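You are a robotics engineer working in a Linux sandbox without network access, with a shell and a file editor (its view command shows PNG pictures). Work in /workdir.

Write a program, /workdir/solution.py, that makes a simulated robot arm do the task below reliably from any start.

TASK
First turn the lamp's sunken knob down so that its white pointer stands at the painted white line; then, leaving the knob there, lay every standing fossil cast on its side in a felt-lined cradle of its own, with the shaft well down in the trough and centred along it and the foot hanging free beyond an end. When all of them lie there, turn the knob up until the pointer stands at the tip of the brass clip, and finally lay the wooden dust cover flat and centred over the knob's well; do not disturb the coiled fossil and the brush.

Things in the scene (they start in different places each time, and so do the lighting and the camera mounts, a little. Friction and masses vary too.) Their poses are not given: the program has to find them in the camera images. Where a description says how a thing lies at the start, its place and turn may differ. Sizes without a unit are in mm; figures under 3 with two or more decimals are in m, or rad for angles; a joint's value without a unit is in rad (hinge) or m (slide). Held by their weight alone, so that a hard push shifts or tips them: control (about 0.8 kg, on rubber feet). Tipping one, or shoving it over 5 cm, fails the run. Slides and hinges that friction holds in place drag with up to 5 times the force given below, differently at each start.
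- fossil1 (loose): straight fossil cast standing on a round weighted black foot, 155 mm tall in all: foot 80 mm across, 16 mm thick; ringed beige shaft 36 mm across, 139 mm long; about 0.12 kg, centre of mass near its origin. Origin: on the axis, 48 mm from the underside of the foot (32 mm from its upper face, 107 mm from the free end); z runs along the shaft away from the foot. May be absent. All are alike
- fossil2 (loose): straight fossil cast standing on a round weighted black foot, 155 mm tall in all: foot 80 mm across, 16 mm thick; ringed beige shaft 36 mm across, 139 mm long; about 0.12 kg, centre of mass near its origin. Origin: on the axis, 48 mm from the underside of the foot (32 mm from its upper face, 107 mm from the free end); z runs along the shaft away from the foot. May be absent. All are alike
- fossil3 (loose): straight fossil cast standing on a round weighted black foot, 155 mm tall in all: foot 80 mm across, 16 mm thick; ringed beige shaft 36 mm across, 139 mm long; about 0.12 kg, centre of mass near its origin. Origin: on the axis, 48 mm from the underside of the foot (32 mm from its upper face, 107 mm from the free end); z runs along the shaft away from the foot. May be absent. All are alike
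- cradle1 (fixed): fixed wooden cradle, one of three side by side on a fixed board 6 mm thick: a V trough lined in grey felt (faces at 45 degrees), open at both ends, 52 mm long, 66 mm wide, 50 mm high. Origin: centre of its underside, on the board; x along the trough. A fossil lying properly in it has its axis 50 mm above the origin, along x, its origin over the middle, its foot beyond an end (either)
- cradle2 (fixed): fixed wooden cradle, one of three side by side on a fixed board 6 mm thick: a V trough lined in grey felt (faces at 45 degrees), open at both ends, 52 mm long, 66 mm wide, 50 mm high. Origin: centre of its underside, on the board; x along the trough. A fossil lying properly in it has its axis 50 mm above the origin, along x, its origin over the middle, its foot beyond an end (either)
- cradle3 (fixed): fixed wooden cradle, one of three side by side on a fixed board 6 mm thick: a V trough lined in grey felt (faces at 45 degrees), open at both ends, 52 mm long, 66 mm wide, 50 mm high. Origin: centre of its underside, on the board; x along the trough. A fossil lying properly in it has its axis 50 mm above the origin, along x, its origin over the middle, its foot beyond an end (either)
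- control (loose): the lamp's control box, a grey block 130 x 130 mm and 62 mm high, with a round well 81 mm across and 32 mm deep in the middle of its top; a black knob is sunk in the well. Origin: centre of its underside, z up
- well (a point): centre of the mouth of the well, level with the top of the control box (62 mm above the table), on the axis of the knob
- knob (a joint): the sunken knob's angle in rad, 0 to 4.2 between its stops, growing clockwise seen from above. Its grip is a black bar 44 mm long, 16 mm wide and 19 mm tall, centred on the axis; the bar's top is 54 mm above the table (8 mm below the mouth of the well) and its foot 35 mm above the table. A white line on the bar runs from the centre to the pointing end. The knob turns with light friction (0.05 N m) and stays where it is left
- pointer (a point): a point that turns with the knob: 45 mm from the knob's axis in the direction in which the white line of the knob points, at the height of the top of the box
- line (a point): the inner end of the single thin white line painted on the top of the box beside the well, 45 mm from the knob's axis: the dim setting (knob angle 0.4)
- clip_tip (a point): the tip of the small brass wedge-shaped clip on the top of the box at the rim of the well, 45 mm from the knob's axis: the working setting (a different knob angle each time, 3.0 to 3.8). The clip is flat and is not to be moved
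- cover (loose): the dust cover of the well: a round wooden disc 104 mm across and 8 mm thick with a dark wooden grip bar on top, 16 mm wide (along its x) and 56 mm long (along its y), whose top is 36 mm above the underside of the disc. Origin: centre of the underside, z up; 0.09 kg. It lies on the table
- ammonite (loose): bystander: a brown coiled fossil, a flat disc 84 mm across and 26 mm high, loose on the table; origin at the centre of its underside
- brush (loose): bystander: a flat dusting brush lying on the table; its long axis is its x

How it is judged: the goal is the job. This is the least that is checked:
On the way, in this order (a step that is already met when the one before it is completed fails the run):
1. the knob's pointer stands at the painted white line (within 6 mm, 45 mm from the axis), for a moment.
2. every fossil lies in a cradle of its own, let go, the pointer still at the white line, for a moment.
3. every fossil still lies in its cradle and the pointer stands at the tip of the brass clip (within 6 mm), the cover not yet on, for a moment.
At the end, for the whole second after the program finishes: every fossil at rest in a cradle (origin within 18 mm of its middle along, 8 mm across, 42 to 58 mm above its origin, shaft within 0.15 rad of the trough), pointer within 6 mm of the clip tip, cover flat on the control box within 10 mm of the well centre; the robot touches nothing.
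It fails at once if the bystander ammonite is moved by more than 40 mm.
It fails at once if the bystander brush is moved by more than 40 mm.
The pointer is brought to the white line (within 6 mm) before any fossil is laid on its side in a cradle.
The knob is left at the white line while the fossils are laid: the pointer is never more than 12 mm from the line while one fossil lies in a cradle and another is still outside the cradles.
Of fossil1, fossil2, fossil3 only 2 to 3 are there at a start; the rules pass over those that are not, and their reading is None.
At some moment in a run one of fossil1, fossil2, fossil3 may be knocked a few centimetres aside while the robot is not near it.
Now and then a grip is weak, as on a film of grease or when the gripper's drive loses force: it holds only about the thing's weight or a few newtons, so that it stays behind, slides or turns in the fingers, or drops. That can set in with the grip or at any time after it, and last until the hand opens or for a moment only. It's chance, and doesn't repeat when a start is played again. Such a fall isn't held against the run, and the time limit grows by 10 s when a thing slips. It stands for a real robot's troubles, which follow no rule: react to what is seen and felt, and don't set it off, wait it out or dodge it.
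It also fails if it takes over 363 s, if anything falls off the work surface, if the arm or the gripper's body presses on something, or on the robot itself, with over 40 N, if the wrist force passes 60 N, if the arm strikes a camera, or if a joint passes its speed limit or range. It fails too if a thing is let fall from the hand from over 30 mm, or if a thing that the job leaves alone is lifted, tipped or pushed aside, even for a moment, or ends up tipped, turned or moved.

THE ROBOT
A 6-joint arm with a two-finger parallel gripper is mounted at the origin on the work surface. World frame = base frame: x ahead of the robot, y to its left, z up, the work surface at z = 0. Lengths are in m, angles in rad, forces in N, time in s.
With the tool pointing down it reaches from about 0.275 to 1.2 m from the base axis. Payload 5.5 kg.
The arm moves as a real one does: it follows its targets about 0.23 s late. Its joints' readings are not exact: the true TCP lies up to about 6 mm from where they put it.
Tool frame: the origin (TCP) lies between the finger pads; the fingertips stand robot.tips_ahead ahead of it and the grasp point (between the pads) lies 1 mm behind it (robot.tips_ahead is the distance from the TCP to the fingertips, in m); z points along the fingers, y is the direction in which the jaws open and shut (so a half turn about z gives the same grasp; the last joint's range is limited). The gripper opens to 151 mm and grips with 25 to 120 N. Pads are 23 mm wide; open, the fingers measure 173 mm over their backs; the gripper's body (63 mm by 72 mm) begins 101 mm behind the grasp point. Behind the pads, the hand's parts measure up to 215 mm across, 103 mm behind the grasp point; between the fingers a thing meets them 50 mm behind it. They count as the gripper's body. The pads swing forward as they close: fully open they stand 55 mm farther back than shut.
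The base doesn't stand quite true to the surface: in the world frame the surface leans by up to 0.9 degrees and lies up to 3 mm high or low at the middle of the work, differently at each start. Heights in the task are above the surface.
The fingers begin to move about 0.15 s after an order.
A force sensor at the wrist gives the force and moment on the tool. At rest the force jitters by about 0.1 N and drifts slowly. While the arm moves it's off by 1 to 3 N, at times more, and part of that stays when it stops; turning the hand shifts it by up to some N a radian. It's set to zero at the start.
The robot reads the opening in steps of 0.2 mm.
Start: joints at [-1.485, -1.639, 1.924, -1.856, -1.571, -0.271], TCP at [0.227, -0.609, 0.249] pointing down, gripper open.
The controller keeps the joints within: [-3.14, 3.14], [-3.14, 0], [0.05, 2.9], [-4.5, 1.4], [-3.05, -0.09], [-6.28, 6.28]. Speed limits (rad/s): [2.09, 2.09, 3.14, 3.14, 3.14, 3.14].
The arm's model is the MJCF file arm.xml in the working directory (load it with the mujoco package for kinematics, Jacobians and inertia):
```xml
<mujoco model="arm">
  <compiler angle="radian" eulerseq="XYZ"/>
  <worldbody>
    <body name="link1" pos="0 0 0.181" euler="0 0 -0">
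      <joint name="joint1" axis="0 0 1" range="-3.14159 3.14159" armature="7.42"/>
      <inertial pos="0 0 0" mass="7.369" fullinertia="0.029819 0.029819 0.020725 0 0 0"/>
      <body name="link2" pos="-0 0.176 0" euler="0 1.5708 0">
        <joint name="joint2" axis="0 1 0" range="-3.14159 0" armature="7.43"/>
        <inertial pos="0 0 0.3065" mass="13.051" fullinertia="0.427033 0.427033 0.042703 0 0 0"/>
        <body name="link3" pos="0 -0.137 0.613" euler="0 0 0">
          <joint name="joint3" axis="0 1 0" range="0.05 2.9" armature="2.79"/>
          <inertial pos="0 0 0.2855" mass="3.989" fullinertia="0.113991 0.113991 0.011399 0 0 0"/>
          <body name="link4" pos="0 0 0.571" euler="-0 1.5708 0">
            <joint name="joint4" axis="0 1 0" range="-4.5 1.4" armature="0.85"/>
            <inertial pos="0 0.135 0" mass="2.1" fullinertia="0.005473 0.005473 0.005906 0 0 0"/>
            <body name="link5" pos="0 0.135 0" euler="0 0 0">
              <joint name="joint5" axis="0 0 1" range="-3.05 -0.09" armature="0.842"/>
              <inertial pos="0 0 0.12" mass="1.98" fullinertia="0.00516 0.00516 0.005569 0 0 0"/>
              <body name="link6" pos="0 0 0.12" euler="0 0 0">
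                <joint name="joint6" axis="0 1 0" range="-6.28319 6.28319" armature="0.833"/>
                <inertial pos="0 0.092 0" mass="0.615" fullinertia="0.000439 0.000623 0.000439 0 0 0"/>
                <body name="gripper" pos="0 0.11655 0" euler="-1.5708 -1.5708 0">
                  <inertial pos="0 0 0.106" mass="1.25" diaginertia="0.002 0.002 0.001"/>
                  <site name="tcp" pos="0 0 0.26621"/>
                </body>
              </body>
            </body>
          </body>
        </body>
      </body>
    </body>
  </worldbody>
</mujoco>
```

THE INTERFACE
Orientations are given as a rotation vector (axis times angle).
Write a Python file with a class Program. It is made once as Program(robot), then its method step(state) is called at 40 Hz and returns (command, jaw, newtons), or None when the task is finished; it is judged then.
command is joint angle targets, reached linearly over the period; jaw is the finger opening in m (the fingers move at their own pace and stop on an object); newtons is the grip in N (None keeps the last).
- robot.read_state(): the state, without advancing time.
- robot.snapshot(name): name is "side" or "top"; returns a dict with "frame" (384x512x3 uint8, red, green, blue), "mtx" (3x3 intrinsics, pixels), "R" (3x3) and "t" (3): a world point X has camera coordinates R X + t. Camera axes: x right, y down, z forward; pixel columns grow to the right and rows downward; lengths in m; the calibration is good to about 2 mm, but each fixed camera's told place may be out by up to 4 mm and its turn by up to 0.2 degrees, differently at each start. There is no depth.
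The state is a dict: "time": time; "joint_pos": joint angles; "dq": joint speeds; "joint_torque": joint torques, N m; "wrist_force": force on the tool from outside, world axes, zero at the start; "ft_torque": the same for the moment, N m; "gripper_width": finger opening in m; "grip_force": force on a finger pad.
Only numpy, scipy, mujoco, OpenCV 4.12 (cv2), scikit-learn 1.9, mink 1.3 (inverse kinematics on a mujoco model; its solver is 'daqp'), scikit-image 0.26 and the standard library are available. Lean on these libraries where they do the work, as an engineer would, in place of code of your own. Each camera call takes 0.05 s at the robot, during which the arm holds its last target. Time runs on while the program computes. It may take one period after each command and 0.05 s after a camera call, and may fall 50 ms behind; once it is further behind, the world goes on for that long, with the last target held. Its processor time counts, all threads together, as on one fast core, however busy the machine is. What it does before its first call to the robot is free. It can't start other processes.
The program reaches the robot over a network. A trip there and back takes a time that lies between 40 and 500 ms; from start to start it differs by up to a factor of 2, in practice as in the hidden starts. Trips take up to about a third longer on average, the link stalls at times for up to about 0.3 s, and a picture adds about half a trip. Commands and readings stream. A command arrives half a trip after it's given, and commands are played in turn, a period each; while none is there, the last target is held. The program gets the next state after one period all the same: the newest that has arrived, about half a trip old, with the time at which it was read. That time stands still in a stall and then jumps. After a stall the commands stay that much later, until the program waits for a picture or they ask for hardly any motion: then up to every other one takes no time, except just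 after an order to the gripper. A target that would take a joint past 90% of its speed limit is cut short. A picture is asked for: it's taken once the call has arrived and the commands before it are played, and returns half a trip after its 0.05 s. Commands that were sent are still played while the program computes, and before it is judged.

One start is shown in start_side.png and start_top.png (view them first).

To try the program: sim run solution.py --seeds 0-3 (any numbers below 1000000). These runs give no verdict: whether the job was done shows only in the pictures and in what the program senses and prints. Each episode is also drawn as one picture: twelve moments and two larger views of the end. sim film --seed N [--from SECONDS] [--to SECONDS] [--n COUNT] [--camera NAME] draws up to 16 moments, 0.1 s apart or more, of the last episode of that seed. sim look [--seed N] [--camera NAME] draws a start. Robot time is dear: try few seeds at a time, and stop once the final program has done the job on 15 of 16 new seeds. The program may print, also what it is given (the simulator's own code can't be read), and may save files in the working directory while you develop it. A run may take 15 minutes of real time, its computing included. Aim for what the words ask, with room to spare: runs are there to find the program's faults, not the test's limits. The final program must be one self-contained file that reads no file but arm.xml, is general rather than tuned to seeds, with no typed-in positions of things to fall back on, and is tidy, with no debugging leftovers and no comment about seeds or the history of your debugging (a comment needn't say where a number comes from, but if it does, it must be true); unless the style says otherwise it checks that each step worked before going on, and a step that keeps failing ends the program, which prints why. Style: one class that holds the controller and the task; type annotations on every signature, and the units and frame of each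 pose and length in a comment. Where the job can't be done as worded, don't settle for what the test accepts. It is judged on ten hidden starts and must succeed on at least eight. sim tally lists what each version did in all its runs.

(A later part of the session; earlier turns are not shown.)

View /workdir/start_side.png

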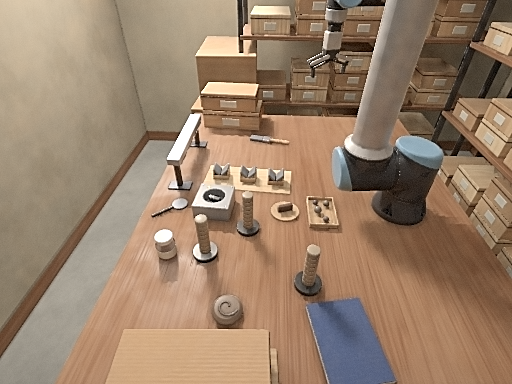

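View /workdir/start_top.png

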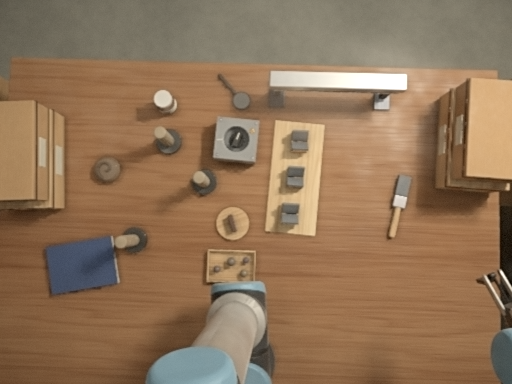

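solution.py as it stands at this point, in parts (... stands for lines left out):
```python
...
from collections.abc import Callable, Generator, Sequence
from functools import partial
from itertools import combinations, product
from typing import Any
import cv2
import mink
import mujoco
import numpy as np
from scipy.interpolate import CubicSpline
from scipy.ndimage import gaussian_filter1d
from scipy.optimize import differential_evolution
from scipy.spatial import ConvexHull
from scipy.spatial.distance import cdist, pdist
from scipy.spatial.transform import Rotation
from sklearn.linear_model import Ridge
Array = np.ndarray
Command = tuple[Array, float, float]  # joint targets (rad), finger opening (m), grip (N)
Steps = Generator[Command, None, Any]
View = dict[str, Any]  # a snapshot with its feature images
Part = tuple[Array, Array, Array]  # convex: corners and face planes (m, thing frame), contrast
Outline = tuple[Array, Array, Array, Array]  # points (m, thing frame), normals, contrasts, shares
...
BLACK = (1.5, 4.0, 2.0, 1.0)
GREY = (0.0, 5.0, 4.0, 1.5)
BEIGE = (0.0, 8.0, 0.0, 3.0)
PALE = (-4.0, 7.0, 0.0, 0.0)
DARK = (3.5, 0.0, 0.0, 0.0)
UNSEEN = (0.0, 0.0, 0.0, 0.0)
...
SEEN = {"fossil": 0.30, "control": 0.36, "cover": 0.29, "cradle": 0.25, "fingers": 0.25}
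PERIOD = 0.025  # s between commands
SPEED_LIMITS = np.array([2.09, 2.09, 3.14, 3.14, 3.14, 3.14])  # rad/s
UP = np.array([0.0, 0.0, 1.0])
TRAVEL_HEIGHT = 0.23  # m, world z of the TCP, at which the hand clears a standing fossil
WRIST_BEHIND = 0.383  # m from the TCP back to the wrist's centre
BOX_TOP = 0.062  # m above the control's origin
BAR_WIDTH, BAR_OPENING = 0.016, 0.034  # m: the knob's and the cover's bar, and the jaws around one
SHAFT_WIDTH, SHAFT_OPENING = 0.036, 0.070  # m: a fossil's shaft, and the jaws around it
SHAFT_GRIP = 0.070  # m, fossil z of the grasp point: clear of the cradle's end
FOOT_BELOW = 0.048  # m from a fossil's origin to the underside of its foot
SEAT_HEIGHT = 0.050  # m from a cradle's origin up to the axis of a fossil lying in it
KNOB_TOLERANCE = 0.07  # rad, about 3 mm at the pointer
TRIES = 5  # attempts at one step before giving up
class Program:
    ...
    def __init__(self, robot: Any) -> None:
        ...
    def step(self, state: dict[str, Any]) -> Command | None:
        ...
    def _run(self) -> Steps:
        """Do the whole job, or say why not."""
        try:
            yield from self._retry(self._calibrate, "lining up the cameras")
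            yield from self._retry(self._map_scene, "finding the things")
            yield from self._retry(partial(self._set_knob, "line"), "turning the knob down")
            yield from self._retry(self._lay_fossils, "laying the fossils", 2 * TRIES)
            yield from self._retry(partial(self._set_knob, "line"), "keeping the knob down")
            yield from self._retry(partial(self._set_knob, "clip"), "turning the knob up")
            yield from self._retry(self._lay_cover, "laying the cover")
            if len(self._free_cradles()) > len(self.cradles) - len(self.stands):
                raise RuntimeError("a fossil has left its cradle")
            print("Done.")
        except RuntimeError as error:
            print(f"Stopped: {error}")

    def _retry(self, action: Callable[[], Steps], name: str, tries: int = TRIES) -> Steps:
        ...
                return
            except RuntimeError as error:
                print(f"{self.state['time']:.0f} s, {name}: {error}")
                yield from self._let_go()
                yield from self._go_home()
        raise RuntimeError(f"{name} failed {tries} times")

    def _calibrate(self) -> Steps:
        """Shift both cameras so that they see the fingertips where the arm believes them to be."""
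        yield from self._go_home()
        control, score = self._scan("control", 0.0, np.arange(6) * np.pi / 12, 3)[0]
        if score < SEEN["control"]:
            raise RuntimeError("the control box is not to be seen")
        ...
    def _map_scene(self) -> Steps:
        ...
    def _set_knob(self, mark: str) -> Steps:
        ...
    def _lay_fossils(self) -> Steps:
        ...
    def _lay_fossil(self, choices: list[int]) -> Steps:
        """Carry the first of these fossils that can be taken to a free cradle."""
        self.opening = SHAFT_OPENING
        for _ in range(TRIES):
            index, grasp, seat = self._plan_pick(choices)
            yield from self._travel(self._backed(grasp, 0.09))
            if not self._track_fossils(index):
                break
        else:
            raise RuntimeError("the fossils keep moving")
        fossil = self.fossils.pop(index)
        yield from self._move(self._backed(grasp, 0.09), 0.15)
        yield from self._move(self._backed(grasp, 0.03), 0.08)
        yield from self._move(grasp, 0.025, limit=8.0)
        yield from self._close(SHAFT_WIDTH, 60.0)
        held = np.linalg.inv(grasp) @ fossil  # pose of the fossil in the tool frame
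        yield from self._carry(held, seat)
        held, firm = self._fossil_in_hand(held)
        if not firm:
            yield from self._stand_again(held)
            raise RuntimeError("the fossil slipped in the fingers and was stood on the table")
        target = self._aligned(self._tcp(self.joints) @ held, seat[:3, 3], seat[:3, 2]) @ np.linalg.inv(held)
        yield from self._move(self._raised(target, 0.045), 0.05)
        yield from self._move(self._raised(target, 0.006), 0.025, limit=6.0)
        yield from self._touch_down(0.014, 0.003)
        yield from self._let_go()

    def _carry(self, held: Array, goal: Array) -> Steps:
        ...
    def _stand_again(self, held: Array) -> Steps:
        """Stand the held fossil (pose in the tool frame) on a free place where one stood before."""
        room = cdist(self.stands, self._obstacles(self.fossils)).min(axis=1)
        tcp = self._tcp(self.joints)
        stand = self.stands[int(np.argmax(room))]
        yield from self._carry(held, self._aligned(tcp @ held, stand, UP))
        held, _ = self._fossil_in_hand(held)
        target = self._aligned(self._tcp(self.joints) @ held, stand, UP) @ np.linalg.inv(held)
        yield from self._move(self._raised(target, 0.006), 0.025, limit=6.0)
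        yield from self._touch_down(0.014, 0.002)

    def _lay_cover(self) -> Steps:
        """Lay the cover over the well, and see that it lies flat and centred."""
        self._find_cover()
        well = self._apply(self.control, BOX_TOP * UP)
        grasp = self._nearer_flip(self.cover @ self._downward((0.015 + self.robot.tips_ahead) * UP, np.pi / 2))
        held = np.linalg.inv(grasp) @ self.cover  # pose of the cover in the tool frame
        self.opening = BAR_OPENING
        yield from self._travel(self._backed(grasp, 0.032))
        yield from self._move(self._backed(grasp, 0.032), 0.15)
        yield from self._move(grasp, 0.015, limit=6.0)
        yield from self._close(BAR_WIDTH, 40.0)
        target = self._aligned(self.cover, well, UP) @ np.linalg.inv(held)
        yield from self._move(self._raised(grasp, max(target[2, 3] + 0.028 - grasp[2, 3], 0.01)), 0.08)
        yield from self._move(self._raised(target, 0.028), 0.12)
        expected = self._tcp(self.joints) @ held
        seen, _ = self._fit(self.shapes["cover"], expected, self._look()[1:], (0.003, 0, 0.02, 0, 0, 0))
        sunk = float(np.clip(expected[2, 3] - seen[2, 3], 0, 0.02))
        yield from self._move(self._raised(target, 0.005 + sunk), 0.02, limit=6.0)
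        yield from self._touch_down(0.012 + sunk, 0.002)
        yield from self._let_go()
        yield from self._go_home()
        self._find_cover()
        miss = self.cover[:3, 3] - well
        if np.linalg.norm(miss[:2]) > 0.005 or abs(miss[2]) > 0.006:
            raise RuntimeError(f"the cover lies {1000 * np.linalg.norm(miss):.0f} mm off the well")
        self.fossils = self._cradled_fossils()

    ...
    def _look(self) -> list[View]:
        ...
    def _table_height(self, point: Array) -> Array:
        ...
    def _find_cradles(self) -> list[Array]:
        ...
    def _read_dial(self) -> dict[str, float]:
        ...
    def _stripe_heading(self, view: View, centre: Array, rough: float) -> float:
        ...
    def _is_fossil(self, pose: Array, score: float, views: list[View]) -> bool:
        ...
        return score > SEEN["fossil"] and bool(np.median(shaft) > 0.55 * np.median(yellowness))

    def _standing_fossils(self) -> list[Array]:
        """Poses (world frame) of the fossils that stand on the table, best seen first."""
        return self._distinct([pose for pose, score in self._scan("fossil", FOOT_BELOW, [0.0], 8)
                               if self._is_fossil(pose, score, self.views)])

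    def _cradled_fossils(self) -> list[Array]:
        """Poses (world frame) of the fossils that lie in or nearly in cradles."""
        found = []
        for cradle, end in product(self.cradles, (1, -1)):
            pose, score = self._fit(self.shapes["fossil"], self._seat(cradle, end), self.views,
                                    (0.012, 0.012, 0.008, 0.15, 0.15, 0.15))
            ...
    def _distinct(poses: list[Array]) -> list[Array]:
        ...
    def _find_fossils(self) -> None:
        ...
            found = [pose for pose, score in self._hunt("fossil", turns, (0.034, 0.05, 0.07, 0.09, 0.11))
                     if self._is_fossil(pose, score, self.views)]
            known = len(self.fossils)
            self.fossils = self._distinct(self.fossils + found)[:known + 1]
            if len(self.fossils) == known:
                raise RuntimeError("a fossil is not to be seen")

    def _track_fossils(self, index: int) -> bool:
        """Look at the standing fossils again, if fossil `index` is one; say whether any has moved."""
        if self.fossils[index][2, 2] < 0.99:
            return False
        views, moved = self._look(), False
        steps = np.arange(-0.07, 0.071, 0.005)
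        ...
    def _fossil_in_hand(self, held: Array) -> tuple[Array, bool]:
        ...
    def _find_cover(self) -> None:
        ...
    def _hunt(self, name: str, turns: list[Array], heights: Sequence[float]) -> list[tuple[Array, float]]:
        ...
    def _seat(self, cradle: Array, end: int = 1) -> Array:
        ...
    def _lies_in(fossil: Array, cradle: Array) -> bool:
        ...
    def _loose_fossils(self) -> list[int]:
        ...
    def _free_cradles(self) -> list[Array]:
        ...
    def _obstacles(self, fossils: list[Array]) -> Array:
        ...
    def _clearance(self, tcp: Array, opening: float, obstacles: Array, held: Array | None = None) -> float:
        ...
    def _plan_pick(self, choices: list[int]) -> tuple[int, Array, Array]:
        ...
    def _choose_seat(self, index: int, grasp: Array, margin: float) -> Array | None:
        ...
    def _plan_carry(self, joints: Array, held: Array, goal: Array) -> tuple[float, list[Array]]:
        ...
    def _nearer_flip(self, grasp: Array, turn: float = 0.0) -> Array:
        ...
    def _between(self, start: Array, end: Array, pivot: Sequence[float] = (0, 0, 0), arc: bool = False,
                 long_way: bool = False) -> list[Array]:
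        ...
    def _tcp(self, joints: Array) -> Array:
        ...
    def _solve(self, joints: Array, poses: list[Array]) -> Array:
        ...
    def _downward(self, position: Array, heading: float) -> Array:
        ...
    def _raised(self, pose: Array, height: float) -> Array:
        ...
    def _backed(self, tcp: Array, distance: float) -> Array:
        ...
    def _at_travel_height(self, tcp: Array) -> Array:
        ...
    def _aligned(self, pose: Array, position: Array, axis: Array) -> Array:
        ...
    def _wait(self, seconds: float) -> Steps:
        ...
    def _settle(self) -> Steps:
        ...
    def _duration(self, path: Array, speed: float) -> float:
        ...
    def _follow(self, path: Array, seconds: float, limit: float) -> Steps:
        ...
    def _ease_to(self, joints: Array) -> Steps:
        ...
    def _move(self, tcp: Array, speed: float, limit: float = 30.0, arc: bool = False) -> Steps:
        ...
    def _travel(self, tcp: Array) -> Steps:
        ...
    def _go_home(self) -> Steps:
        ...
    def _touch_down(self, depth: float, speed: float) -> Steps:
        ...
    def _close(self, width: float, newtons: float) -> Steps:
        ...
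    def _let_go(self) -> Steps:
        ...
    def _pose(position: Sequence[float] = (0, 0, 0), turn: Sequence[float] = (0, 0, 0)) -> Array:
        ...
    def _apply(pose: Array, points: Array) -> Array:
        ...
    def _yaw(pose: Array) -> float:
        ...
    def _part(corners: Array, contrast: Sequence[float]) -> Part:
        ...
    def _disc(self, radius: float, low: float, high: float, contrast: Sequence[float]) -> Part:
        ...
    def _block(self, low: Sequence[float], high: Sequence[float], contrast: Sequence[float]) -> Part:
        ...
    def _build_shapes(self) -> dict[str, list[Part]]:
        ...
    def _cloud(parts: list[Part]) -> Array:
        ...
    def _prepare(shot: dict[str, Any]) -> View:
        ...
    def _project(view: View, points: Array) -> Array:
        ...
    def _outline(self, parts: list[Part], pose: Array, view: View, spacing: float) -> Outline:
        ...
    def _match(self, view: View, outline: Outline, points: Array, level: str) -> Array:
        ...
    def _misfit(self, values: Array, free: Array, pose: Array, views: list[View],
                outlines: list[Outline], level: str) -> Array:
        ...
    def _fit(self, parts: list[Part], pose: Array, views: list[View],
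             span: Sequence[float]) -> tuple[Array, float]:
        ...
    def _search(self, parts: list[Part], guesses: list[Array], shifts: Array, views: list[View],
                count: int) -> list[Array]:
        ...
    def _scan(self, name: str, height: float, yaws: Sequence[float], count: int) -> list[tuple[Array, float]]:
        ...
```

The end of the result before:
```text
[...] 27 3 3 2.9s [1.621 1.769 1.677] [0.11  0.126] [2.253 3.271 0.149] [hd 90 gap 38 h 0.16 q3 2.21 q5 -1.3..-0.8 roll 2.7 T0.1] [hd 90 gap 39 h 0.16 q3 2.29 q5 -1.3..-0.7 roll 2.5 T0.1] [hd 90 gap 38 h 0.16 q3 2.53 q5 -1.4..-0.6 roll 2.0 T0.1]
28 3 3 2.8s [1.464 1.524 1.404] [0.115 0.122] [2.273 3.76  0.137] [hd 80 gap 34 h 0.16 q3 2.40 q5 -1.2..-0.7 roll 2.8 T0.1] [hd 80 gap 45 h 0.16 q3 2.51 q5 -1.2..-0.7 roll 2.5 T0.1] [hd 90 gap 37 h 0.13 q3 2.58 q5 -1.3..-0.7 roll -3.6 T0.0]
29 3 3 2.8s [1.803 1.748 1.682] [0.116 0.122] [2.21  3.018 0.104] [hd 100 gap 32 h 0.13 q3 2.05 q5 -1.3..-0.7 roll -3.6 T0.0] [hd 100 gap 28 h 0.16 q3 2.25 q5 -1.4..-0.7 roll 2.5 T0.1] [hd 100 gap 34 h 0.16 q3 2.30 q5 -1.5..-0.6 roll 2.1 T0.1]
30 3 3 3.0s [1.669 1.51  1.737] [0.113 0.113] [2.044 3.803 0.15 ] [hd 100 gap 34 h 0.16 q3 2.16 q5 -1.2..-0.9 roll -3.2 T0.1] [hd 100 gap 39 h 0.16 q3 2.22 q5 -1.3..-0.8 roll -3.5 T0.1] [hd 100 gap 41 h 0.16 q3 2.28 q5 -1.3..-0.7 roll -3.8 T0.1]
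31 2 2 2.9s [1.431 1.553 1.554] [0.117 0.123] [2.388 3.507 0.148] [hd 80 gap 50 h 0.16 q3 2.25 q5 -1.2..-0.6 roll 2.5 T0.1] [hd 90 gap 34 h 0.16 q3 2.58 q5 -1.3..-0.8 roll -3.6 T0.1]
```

```bash
cd /workdir; cat > dev/hook.py <<'E'

import pickle, hashlib, inspect
np.set_printoptions(precision=3,suppress=True,linewidth=200)
_Base=Program
class Program(_Base):
    def __init__(s,r):
        s.log=[]; s.looks=[]; s.txt=[]; s.id=None
        super().__init__(r)
    def say(s,*a): s.txt.append('%.1f '%s.state['time']+' '.join(map(str,a)))
    def step(s,st):
        try: c=super().step(st)
        except BaseException: s.dump(); raise
        s.log.append(np.r_[st['time'],st['joint_pos'],st['wrist_force'],st['ft_torque'],st['gripper_width'],st['grip_force'],s.joints,s.opening])
        if c is None or len(s.log)%200==0: s.dump()
        return c
    def dump(s):
        pickle.dump(dict(log=np.array(s.log),txt=s.txt,table=s.table,cradles=s.cradles,control=s.control,cover=s.cover,stands=s.stands),open(f'/workdir/runs/{s.id}.pkl','wb'))
    def _look(s):
        V=super()._look()
        if s.id is None: s.id=hashlib.md5(V[0]['R'].tobytes()).hexdigest()[:6]; print('ID',s.id)
        pickle.dump([{k:v[k] for k in('frame','mtx','R','t')} for v in V],open(f'/workdir/runs/{s.id}_{len(s.looks)}.pkl','wb'))
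        s.say('look',len(s.looks),inspect.currentframe().f_back.f_code.co_name); s.looks.append(1); return V
    def _fit(s,parts,pose,views,span):
        P,sc=super()._fit(parts,pose,views,span); fn=inspect.currentframe().f_back.f_code.co_name
        if fn in('_calibrate','_fossil_in_hand','_lay_cover','_track_fossils','_cover_in_hand') or (fn in('_cradled_fossils','_hunt','_find_cover') and sc>.25):
            s.say('  fit',fn,P[:3,3],'d',((P-pose)[:3,3]*1e3).round(1),'dz',P[:3,2]-pose[:3,2],'sc %.2f'%sc)
        return P,sc
    def _read_dial(s):
        h=super()._read_dial(); s.say('dial',{k:round(v,3) for k,v in h.items()},(s.control[:3,3]*1e3).round(1),round(s._yaw(s.control),3)); return h
    def _find_fossils(s):
        super()._find_fossils()
        for f in s.fossils:
            L=min((np.linalg.inv(c)@f for c in s.cradles),key=lambda L:np.linalg.norm(L[:2,3]))
            s.say('fossil',f[:3,3],f[:3,2],*(['IN',(L[:3,3]*1e3).round(1),L[:3,2]] if np.linalg.norm(L[:2,3])<.05 else []))
    def _find_cover(s):
        super()._find_cover(); s.say('cover',((s.cover-s.control)[:3,3]*1e3).round(1),s.cover[:3,2])
    def _touch_down(s,*a):
        z=s._tcp(s.joints)[2,3]; n=len(s.log); r=yield from super()._touch_down(*a)
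        F=np.array(s.log[n:])[:,9]; s.say('touch after %.1f mm, peak %.1f end %.1f'%((z-s._tcp(s.joints)[2,3])*1e3,F.max()-F[10],F[-1]-F[10])); return r
    def _close(s,*a):
        f=s.state['wrist_force'].copy(); yield from super()._close(*a); s.say('closed %.1f mm %.0f N dF'%(s.state['gripper_width']*1e3,s.state['grip_force']),(s.state['wrist_force']-f).round(1))
E
cat > dev/go.sh <<'E'
#!/bin/bash
cd /workdir; mkdir -p runs; cat solution.py dev/hook.py $2 > dev/dbg.py
sim run dev/dbg.py --seeds $1 | tee runs/last.txt
python - <<'P'
import re,json,os
m=json.load(open('runs/ids.json')) if os.path.exists('runs/ids.json') else {}
for b in re.split(r'(?m)^(?=seed \d+:)',open('runs/last.txt').read()):
    a=re.match(r'seed (\d+):',b); i=re.search(r'ID (\w+)',b)
    if a and i: m[a[1]]=i[1]
json.dump(m,open('runs/ids.json','w'))
P
E
cat > dev/txt.py <<'E'
import sys,json,pickle
m=json.load(open('/workdir/runs/ids.json'))
for s in sys.argv[1:]:
    d=pickle.load(open(f'/workdir/runs/{m[s]}.pkl','rb')); print('== seed',s,'table',d['table']); print('\n'.join(d['txt']))
E
chmod +x dev/go.sh; time dev/go.sh 0; python dev/txt.py 0
```

```text
seed 0: ran (90.24 s, 5.6 s of it while the program computed)
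  peaks (forces smoothed over 0.04 s; joint_speed as a share of its limit): {'wrist_N': 2.29, 'joint_speed': 0.41}
  printed:
    ID 0e98d5
    10 s, lining up the cameras: the fingertips are not to be seen
    28 s, lining up the cameras: the fingertips are not to be seen
    46 s, lining up the cameras: the fingertips are not to be seen
    63 s, lining up the cameras: the fingertips are not to be seen
    81 s, lining up the cameras: the fingertips are not to be seen
    Stopped: lining up the cameras failed 5 times
seed 0 drawn, picture: /workdir/pics/film_34_0.png
1 run
== seed 0 table [0. 0. 0.]
0.0 look 0 _go_home
6.8 look 1 _calibrate
6.8   fit _calibrate [ 0.695 -0.086  0.124] d [9.3 0.5 0. ] dz [0. 0. 0.] sc 0.17
6.8   fit _calibrate [ 0.687 -0.089  0.124] d [ 1.9 -2.8  0. ] dz [0. 0. 0.] sc 0.24
8.4 look 2 _calibrate
8.4   fit _calibrate [ 0.655 -0.091  0.124] d [10.2 -4.7  0. ] dz [0. 0. 0.] sc 0.19
8.4   fit _calibrate [ 0.651 -0.085  0.124] d [5.8 1.2 0. ] dz [0. 0. 0.] sc 0.20
10.1 look 3 _calibrate
10.1   fit _calibrate [ 0.615 -0.088  0.124] d [ 9.6 -1.6  0. ] dz [0. 0. 0.] sc 0.20
10.1   fit _calibrate [ 0.605 -0.09   0.124] d [ 0.3 -2.9  0. ] dz [0. 0. 0.] sc 0.17
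17.1 look 4 _go_home
17.1 look 5 _go_home
24.3 look 6 _calibrate
24.3   fit _calibrate [ 0.696 -0.086  0.123] d [10.4  0.2  0. ] dz [0. 0. 0.] sc 0.19
24.3   fit _calibrate [ 0.684 -0.09   0.123] d [-1.6 -3.5  0. ] dz [0. 0. 0.] sc 0.24
26.1 look 7 _calibrate
26.1   fit _calibrate [ 0.656 -0.089  0.123] d [10.8 -2.4  0. ] dz [0. 0. 0.] sc 0.19
26.1   fit _calibrate [ 0.651 -0.085  0.123] d [5.5 1.7 0. ] dz [0. 0. 0.] sc 0.19
27.8 look 8 _calibrate
27.8   fit _calibrate [ 0.615 -0.089  0.123] d [ 9.6 -2.8  0. ] dz [0. 0. 0.] sc 0.19
27.8   fit _calibrate [ 0.616 -0.11   0.123] d [ 10.2 -23.6   0. ] dz [0. 0. 0.] sc 0.13
35.3 look 9 _go_home
35.3 look 10 _go_home
42.6 look 11 _calibrate
42.6   fit _calibrate [ 0.695 -0.086  0.123] d [9.7 0.5 0. ] dz [0. 0. 0.] sc 0.18
42.6   fit _calibrate [ 0.687 -0.088  0.123] d [ 1.5 -1.2  0. ] dz [0. 0. 0.] sc 0.25
44.2 look 12 _calibrate
44.2   fit _calibrate [ 0.656 -0.089  0.123] d [10.5 -1.9  0. ] dz [0. 0. 0.] sc 0.20
44.2   fit _calibrate [ 0.65  -0.088  0.123] d [ 4.7 -1.   0. ] dz [0. 0. 0.] sc 0.19
45.8 look 13 _calibrate
45.8   fit _calibrate [ 0.615 -0.088  0.123] d [ 9.3 -1.5  0. ] dz [0. 0. 0.] sc 0.18
45.8   fit _calibrate [ 0.615 -0.102  0.123] d [ 10.1 -15.    0. ] dz [0. 0. 0.] sc 0.13
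52.9 look 14 _go_home
52.9 look 15 _go_home
60.2 look 16 _calibrate
60.2   fit _calibrate [ 0.695 -0.086  0.124] d [9.6 0.3 0. ] dz [0. 0. 0.] sc 0.19
60.2   fit _calibrate [ 0.686 -0.087  0.124] d [ 1.2 -0.4  0. ] dz [0. 0. 0.] sc 0.24
61.8 look 17 _calibrate
61.8   fit _calibrate [ 0.655 -0.092  0.124] d [ 9.5 -5.6  0. ] dz [0. 0. 0.] sc 0.20
61.8   fit _calibrate [ 0.651 -0.085  0.124] d [5.9 1.4 0. ] dz [0. 0. 0.] sc 0.21
63.5 look 18 _calibrate
63.5   fit _calibrate [ 0.615 -0.088  0.124] d [ 9.5 -1.7  0. ] dz [0. 0. 0.] sc 0.18
63.5   fit _calibrate [ 0.616 -0.11   0.124] d [ 10.5 -23.8   0. ] dz [0. 0. 0.] sc 0.16
70.6 look 19 _go_home
70.6 look 20 _go_home
78.0 look 21 _calibrate
78.0   fit _calibrate [ 0.695 -0.086  0.123] d [9.4 0.8 0. ] dz [0. 0. 0.] sc 0.18
78.0   fit _calibrate [ 0.686 -0.088  0.123] d [ 0.7 -1.5  0. ] dz [0. 0. 0.] sc 0.24
79.8 look 22 _calibrate
79.8   fit _calibrate [ 0.656 -0.09   0.123] d [10.8 -2.8  0. ] dz [0. 0. 0.] sc 0.18
79.8   fit _calibrate [ 0.652 -0.086  0.123] d [6.6 0.4 0. ] dz [0. 0. 0.] sc 0.20
81.4 look 23 _calibrate
81.4   fit _calibrate [ 0.615 -0.09   0.123] d [ 9.8 -2.9  0. ] dz [0. 0. 0.] sc 0.20
81.4   fit _calibrate [ 0.611 -0.115  0.123] d [  6.  -27.9   0. ] dz [0. 0. 0.] sc 0.14
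88.4 look 24 _go_home

real	1m6.552s
user	0m0.049s
sys	0m0.015s
```

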